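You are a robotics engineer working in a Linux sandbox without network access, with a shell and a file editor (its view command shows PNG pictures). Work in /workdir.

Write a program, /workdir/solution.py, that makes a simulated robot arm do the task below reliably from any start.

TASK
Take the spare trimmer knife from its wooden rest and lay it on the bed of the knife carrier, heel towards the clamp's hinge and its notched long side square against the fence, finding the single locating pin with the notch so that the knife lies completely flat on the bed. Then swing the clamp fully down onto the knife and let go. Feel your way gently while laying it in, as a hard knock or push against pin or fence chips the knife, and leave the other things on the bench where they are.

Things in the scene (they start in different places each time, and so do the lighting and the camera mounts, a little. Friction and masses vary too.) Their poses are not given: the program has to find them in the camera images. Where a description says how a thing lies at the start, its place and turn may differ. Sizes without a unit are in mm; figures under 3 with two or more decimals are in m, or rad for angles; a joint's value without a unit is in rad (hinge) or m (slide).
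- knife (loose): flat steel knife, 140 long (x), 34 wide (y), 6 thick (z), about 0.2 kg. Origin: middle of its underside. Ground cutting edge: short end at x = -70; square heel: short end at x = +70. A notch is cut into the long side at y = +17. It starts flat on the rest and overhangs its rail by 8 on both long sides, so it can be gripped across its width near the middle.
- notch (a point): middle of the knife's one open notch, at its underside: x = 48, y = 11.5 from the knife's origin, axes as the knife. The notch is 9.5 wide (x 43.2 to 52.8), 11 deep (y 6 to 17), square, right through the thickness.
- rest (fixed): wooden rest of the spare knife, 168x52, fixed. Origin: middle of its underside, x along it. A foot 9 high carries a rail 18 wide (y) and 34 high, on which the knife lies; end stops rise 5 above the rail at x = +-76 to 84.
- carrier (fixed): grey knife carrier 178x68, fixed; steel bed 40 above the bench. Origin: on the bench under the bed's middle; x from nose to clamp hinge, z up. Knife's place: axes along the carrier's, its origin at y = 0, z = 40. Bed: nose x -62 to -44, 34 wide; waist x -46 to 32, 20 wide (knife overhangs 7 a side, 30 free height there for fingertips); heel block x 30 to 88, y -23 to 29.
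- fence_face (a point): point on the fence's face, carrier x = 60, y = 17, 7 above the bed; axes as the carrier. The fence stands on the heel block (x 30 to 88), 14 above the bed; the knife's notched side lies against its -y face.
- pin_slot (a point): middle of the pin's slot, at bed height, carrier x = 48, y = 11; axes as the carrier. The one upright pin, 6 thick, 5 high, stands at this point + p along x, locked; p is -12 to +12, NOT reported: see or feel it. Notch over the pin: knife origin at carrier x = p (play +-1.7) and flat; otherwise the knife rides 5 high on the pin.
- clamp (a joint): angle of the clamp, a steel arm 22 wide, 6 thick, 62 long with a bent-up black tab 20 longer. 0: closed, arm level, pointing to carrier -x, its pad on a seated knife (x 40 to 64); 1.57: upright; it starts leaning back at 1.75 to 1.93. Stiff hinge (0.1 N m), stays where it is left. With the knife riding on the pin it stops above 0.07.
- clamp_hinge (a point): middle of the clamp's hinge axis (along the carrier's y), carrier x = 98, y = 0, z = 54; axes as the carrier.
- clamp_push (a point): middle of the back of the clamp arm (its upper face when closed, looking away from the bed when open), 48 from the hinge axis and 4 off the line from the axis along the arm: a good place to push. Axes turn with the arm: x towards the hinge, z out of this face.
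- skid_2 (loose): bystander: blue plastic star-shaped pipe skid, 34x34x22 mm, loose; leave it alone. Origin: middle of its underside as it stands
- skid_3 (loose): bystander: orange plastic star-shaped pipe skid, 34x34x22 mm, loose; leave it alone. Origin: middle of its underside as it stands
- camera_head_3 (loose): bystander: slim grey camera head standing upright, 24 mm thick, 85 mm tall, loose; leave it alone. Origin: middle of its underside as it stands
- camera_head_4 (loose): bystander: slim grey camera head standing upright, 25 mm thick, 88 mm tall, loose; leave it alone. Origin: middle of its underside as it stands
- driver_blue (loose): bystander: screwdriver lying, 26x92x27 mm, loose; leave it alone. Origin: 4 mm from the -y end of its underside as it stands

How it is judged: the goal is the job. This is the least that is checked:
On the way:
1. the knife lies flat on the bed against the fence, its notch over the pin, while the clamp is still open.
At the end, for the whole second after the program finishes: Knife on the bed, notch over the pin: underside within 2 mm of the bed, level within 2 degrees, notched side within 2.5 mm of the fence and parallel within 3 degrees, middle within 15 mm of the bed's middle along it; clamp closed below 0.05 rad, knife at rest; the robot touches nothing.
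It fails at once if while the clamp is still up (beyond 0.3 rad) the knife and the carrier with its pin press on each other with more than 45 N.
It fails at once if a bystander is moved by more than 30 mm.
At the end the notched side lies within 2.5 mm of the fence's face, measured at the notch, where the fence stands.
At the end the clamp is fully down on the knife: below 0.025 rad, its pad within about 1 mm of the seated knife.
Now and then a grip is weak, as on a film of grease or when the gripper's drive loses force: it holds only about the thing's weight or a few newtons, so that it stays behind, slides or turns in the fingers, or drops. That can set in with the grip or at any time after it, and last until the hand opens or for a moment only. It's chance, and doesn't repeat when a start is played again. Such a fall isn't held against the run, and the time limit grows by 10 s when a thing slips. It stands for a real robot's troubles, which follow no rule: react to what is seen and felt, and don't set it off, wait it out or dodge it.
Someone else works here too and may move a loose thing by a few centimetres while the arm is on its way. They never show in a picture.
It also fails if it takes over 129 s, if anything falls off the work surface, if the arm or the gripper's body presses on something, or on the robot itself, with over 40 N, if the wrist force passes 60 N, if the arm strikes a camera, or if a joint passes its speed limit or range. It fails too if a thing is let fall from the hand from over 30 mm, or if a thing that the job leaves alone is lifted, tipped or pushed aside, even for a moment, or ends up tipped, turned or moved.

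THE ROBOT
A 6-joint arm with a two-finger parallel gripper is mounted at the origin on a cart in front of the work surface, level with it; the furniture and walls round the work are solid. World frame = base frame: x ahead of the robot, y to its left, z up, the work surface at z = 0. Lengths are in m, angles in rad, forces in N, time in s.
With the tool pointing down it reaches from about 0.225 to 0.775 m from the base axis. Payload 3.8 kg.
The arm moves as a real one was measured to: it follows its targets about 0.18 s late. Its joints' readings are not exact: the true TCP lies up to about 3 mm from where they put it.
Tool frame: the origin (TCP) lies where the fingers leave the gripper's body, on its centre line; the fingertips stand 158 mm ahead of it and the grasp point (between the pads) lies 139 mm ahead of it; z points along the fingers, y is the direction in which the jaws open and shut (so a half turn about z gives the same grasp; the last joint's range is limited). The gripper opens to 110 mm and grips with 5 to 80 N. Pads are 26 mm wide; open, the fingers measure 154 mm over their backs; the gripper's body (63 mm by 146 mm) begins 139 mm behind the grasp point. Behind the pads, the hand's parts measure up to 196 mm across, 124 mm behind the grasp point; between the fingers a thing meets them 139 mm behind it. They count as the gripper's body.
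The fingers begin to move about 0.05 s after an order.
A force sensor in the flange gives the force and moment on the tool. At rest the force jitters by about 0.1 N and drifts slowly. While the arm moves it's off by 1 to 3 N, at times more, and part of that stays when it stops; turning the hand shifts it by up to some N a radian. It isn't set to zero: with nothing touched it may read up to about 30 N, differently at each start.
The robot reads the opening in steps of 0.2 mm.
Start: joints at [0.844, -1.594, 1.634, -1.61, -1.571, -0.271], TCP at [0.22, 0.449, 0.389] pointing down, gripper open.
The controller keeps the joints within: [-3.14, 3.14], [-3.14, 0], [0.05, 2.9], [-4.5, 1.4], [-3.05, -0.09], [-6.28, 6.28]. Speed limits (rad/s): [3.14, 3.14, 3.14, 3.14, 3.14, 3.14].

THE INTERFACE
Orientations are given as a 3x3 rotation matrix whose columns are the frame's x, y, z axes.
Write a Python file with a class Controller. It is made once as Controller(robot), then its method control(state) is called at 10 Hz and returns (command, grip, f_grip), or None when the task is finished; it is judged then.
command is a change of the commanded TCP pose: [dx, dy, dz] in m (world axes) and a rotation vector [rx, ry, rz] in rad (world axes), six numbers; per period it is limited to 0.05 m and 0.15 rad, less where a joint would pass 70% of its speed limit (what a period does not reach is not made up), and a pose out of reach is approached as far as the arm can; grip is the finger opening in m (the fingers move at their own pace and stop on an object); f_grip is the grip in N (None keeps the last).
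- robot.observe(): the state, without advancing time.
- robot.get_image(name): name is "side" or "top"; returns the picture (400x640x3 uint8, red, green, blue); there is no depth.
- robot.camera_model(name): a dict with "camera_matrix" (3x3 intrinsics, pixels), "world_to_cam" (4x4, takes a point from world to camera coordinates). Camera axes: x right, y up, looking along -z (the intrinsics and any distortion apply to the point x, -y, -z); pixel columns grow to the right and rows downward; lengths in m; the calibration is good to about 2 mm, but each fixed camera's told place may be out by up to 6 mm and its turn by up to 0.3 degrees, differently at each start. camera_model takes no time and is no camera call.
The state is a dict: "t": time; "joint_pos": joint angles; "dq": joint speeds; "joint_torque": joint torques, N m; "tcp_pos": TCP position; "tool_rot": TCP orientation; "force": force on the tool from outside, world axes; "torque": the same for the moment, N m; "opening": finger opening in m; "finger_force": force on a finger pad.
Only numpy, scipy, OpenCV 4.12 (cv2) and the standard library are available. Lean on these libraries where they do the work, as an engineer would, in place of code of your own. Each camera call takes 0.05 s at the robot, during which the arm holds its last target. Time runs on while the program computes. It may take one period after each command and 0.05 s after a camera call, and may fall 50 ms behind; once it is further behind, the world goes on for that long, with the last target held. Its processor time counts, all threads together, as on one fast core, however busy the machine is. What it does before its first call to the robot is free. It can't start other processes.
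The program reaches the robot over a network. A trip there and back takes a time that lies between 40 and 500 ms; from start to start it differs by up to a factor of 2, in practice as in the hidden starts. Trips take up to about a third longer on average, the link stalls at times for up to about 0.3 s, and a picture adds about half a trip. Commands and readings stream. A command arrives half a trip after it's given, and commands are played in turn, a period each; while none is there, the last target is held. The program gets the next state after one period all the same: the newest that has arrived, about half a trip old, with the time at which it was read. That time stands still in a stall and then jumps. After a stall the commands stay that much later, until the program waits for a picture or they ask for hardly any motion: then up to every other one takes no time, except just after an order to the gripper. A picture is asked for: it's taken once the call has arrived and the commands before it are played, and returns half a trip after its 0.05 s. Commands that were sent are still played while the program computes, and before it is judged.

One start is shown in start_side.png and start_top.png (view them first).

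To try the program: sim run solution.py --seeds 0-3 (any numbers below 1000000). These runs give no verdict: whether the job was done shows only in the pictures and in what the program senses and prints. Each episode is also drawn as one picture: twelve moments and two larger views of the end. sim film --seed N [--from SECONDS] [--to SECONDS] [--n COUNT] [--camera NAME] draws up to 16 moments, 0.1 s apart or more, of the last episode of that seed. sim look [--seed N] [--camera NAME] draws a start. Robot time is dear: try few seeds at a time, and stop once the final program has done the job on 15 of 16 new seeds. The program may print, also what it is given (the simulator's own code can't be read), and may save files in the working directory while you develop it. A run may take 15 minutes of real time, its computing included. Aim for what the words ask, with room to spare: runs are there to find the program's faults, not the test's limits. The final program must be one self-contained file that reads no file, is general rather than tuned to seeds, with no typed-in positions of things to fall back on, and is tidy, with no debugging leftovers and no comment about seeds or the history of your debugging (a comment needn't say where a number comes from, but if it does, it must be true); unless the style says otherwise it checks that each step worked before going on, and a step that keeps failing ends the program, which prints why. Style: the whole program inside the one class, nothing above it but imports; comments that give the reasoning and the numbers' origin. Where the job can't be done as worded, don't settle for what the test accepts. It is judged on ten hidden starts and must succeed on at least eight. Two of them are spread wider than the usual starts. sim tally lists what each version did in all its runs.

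View /workdir/start_side.png

View /workdir/start_top.png

```bash
cd /workdir; ls -la; sim --help; sim run --help; sim look --help; sim film --help; nproc; python3 -V
```

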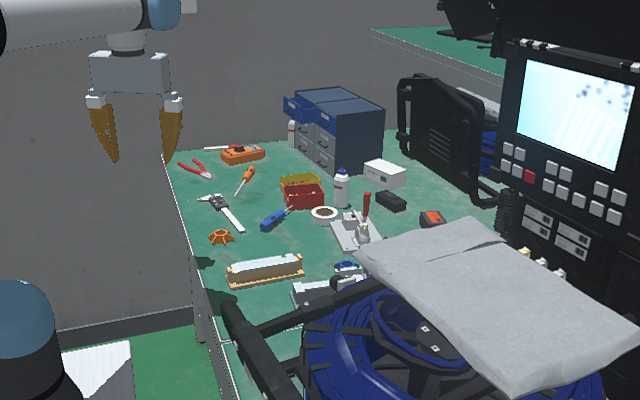

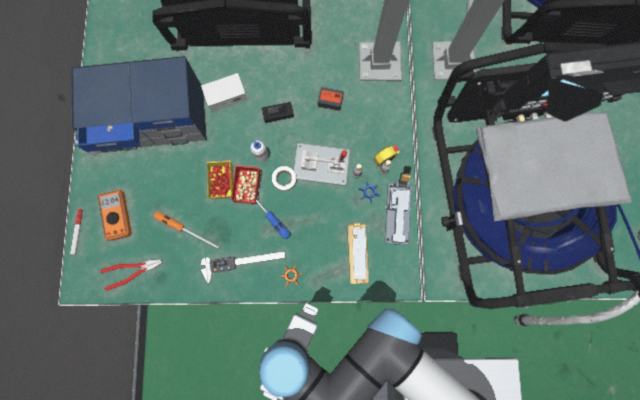

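```text
total 744
drwxr-xr-x  3 agent agent   4096 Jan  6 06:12 .
drwxr-xr-x 23 root  root    4096 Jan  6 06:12 ..
drwxr-xr-x  2 agent agent   4096 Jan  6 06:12 pics
-rw-r--r--  1 agent agent 362555 Jan  1  1970 start_side.png
-rw-r--r--  1 agent agent 381581 Jan  1  1970 start_top.png
usage: sim [-h] {run,look,film,tally} ...

positional arguments:
  {run,look,film,tally}

options:
  -h, --help            show this help message and exit
usage: sim run [-h] [--seeds SEEDS] [--film] program

positional arguments:
  program

options:
  -h, --help     show this help message and exit
  --seeds SEEDS
  --film
usage: sim look [-h] [--seed SEED] [--camera CAMERA]

options:
  -h, --help       show this help message and exit
  --seed SEED
  --camera CAMERA
usage: sim film [-h] [--seed SEED] [--from START] [--to STOP] [--n N]
                [--camera CAMERA]

options:
  -h, --help       show this help message and exit
  --seed SEED
  --from START
  --to STOP
  --n N
  --camera CAMERA
4
Python 3.13.15
```

```bash
cd /workdir; mkdir -p data; cat > grab.py <<'E'
import numpy as np, cv2, pickle, time, os
class Controller:
    def __init__(s, robot):
        s.r=robot
    def control(s, st):
        d={'st':st}
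        for n in ('top','side'):
            d[n]=[s.r.get_image(n) for _ in range(4)]
            d[n+'_m']=s.r.camera_model(n)
        i=len(os.listdir('data'))
        pickle.dump(d,open('data/%03d.pkl'%i,'wb'))
        print(i,st); print(d['top_m'],d['side_m']); print(s.r.observe()['t'])
        return None
E
time sim run grab.py --seeds 0-1; ls data pics; sim look --seed 2; ls pics
```

```text
seed 0: ran (6.3 s)
  peaks (forces smoothed over 0.04 s; joint_speed as a share of its limit): {'wrist_N': 0.03, 'joint_speed': 0.0}
  printed:
    0 {'t': 0.0, 'joint_pos': array([ 0.843696, -1.594308,  1.633812, -1.610304, -1.5708  , -0.271308]), 'dq': array([ 1.35108556e-03, -6.05971951e-04, -2.14215463e-03, -1.44489161e-03,
           -2.02409897e-03, -3.08920385e-05]), 'joint_torque': array([ 4.35116606e-02, -2.33062857e+01, -2.45684596e+01, -2.88000927e+00,
           -1.17433651e-02,  2.15914215e-02]), 'tcp_pos': array([0.22007955, 0.4489531 , 0.38890136]), 'tool_rot': array([[-4.40173892e-01, -8.97912548e-01,  5.18587153e-06],
           [-8.97912548e-01,  4.40173892e-01,  3.02668055e-07],
           [-2.55445470e-06, -4.52323254e-06, -1.00000000e+00]]), 'force': array([  4.37897371,   8.22220023, -13.75979757]), 'torque': array([ 0.36814651, -0.05047104,  0.08835824]), 'finger_force': 0.0, 'opening': 0.110538}
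    {'camera_matrix': array([[479.25886553,   0.        , 321.86355834],
           [  0.        , 479.25886553, 196.12959656],
           [  0.        ,   0.        ,   1.        ]]), 'world_to_cam': array([[-4.51568009e-03, -9.99989296e-01,  1.00804537e-03,
             4.09851184e-01],
           [ 9.78898994e-01, -4.21449489e-03,  2.04301240e-01,
            -6.02743320e-01],
           [-2.04294805e-01,  1.90933364e-03,  9.78907548e-01,
            -1.27784035e+00],
           [ 0.00000000e+00,  0.00000000e+00,  0.00000000e+00,
             1.00000000e+00]])} {'camera_matrix': array([[555.64199934,   0.        , 314.7469675 ],
           [  0.        , 555.64199934, 198.2043827 ],
           [  0.        ,   0.        ,   1.        ]]), 'world_to_cam': array([[ 0.93475139, -0.35467603, -0.02108905, -0.4064114 ],
           [ 0.18064062,  0.42329095,  0.88780276, -0.3445654 ],
           [-0.30595555, -0.8336844 ,  0.4597407 , -0.85411567],
           [ 0.        ,  0.        ,  0.        ,  1.        ]])}
    4.8
seed 1: ran (7.34 s)
  peaks (forces smoothed over 0.04 s; joint_speed as a share of its limit): {'wrist_N': 0.03, 'joint_speed': 0.0}
  printed:
    1 {'t': 0.0, 'joint_pos': array([ 0.843696, -1.594296,  1.6338  , -1.610304, -1.5708  , -0.271296]), 'dq': array([-0.00018882,  0.00047956, -0.00181372, -0.00061078,  0.00226099,
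            0.00191212]), 'joint_torque': array([  0.05520936, -23.37702159, -24.54176136,  -2.87199835,
             0.0478655 ,   0.05024758]), 'tcp_pos': array([0.22008294, 0.44895691, 0.38890148]), 'tool_rot': array([[-4.40184667e-01, -8.97907266e-01,  5.18587153e-06],
           [-8.97907266e-01,  4.40184667e-01,  3.02668055e-07],
           [-2.55450898e-06, -4.52320189e-06, -1.00000000e+00]]), 'force': array([ 1.17077269, -7.97691626, -3.55188548]), 'torque': array([ 0.01514077, -0.03751889,  0.10907711]), 'finger_force': 0.0, 'opening': 0.110538}
    {'camera_matrix': array([[479.25886553,   0.        , 321.86355834],
           [  0.        , 479.25886553, 196.12959656],
           [  0.        ,   0.        ,   1.        ]]), 'world_to_cam': array([[-0.01900977, -0.99981388,  0.00329206,  0.40075877],
           [ 0.9834351 , -0.01810451,  0.18035419, -0.56482335],
           [-0.18026102,  0.00666602,  0.98359622, -1.28973954],
           [ 0.        ,  0.        ,  0.        ,  1.        ]])} {'camera_matrix': array([[555.64199934,   0.        , 314.7469675 ],
           [  0.        , 555.64199934, 198.2043827 ],
           [  0.        ,   0.        ,   1.        ]]), 'world_to_cam': array([[ 0.94005592, -0.34088737, -0.00952232, -0.42016264],
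           [ 0.17473211,  0.45749916,  0.87187339, -0.33379122],
           [-0.29285417, -0.82127359,  0.48963876, -0.87041072],
           [ 0.        ,  0.        ,  0.        ,  1.        ]])}
    5.725
2 run
data:
000.pkl
001.pkl

pics:
picture: /workdir/pics/look_1.png
look_1.png

real	0m18.168s
user	0m0.030s
sys	0m0.009s
```

View /workdir/pics/look_1.png

```bash
cd /workdir; cat > v.py <<'E'
import pickle,cv2,numpy as np,sys
for i in (0,1):
    d=pickle.load(open('data/%03d.pkl'%i,'rb'))
    for n in ('top','side'):
        print(np.linalg.inv(d[n+'_m']['world_to_cam'])[:3,3], np.std(np.array(d[n],float),0).mean())
    a=np.mean(d['top'],0).astype(np.uint8)[100:320,220:480]
    b=np.mean(d['side'],0).astype(np.uint8)[150:370,170:430]
    cv2.imwrite('pics/z%d.png'%i,cv2.resize(np.hstack([a,b]),None,fx=3.5,fy=3.5,interpolation=cv2.INTER_CUBIC)[...,::-1])
E
python3 v.py; sim tally
```

View /workdir/pics/z0.png

View /workdir/pics/z1.png

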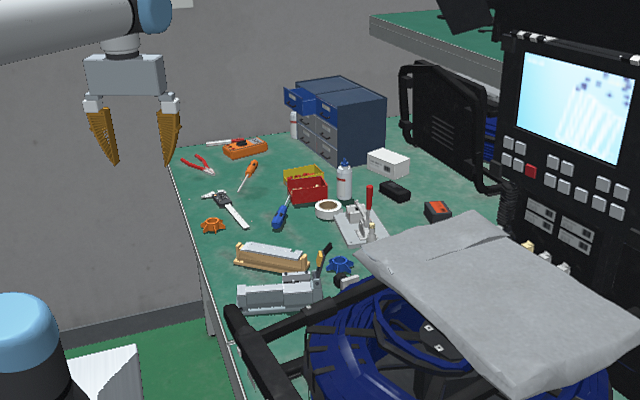

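```text
[0.33081944 0.40974636 1.37361562] 1.134291032181651
[ 0.1808147  -0.71035587  0.69000702] 0.6844841186099596
[0.33059567 0.39905577 1.36913187] 1.1601964199228982
[ 0.198397   -0.70536427  0.71320959] 0.6853171348007886
version 1, grab.py: 2 runs, on seeds 0-1; peak wrist force 0 N, highest fall 0 mm, largest shift of a thing to be left alone 0 mm
The program as it stands hasn't run.
```

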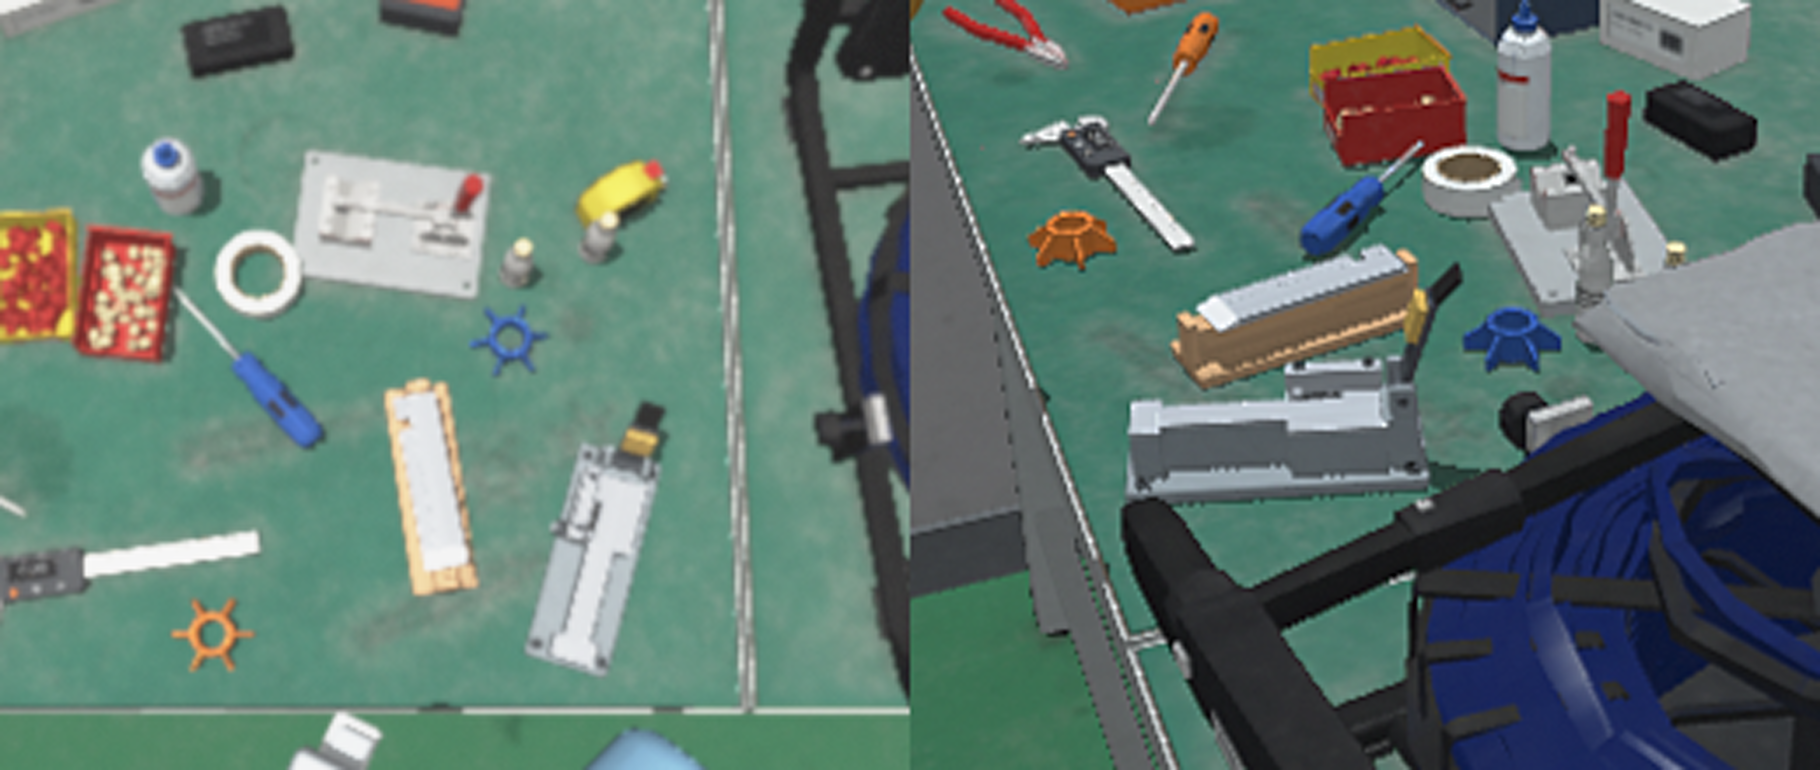

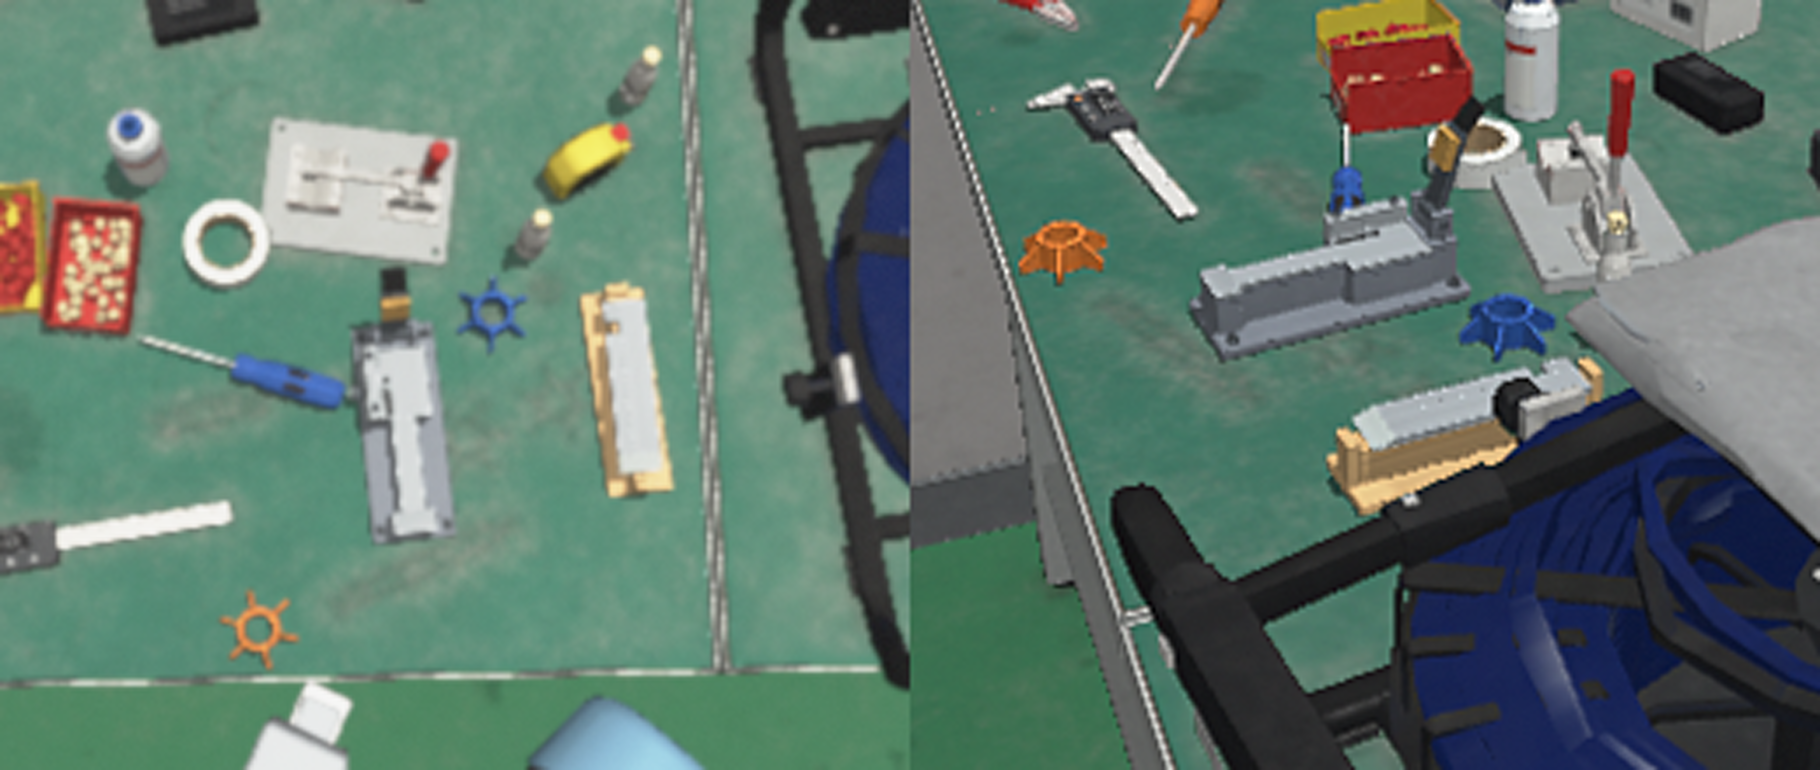

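```bash
cd /workdir; mkdir -p looks; for s in $(seq 2 25); do p=$(sim look --seed $s --camera top | sed 's/picture: //'); mv $p looks/top_$s.png; done; python3 -c "
import cv2,numpy as np
im=[cv2.imread('looks/top_%d.png'%s) for s in range(2,26)]
print(im[0].shape)
im=[cv2.resize(a[120:320,270:460],None,fx=1.7,fy=1.7,interpolation=cv2.INTER_CUBIC) for a in im]
cv2.imwrite('pics/m.png',np.vstack([np.hstack(im[i*6:i*6+6]) for i in range(4)]))"
```

View /workdir/pics/m.png

```text
(400, 640, 3)
```

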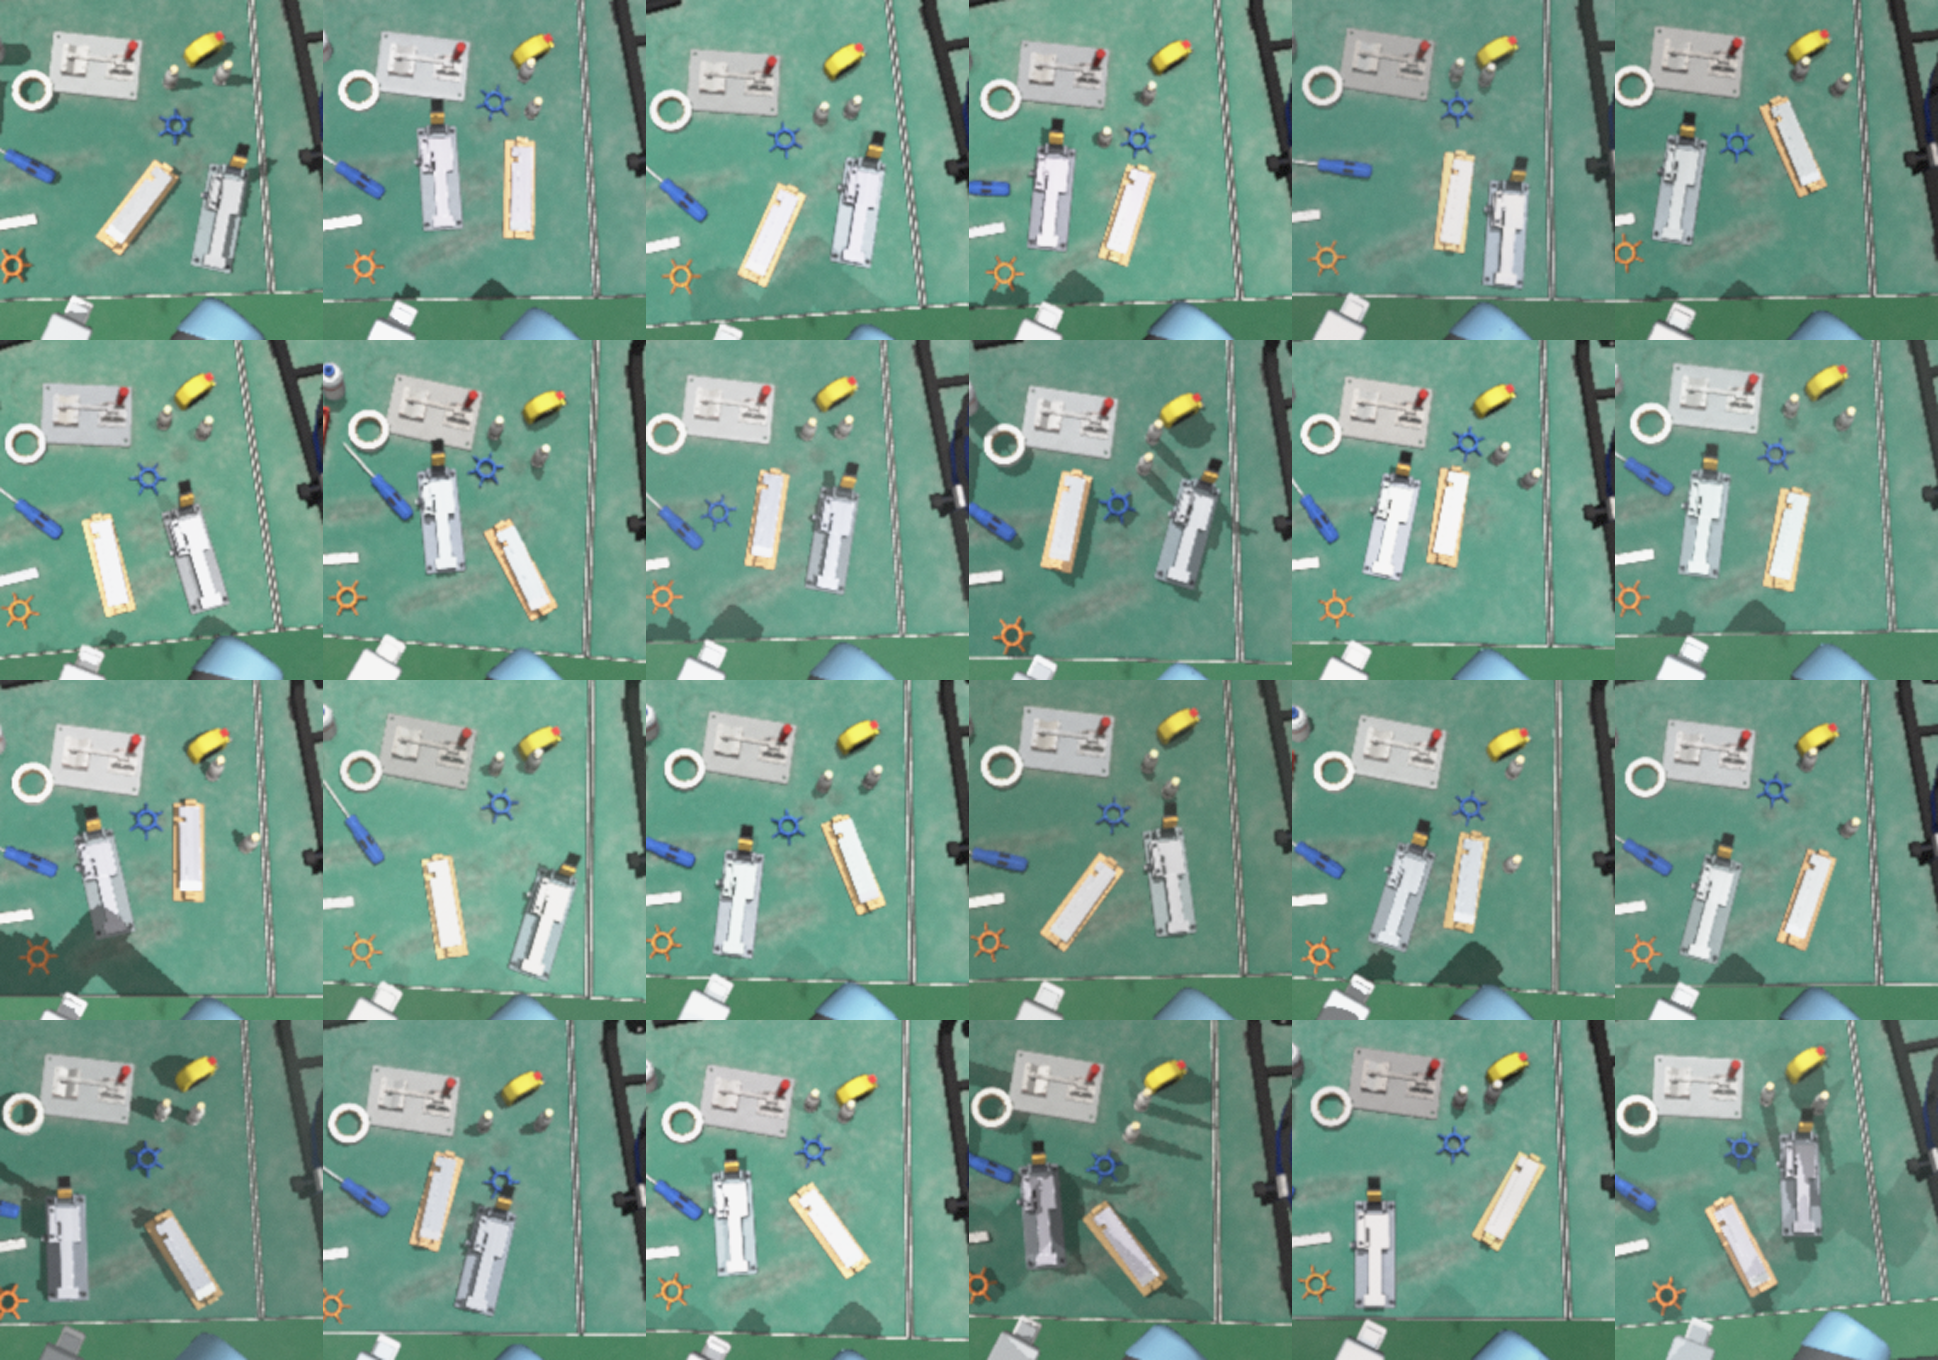

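```bash
cd /workdir; for s in $(seq 2 25); do p=$(sim look --seed $s --camera side | sed 's/picture: //'); mv $p looks/side_$s.png; done; python3 -c "
import cv2,numpy as np
im=[cv2.imread('looks/side_%d.png'%s) for s in range(2,26)]
im=[cv2.resize(a[205:335,205:385],None,fx=2.7,fy=2.7,interpolation=cv2.INTER_CUBIC) for a in im]
cv2.imwrite('pics/m.png',np.vstack([np.hstack(im[i*4:i*4+4]) for i in range(3)]))
cv2.imwrite('pics/m2.png',np.vstack([np.hstack(im[i*4:i*4+4]) for i in range(3,6)]))"; sim film --seed 0 --n 2; sim look --camera foo
```

View /workdir/pics/m.png

View /workdir/pics/m2.png

```text
picture: /workdir/pics/part_0_0.png
refused: cameras: side, top
```

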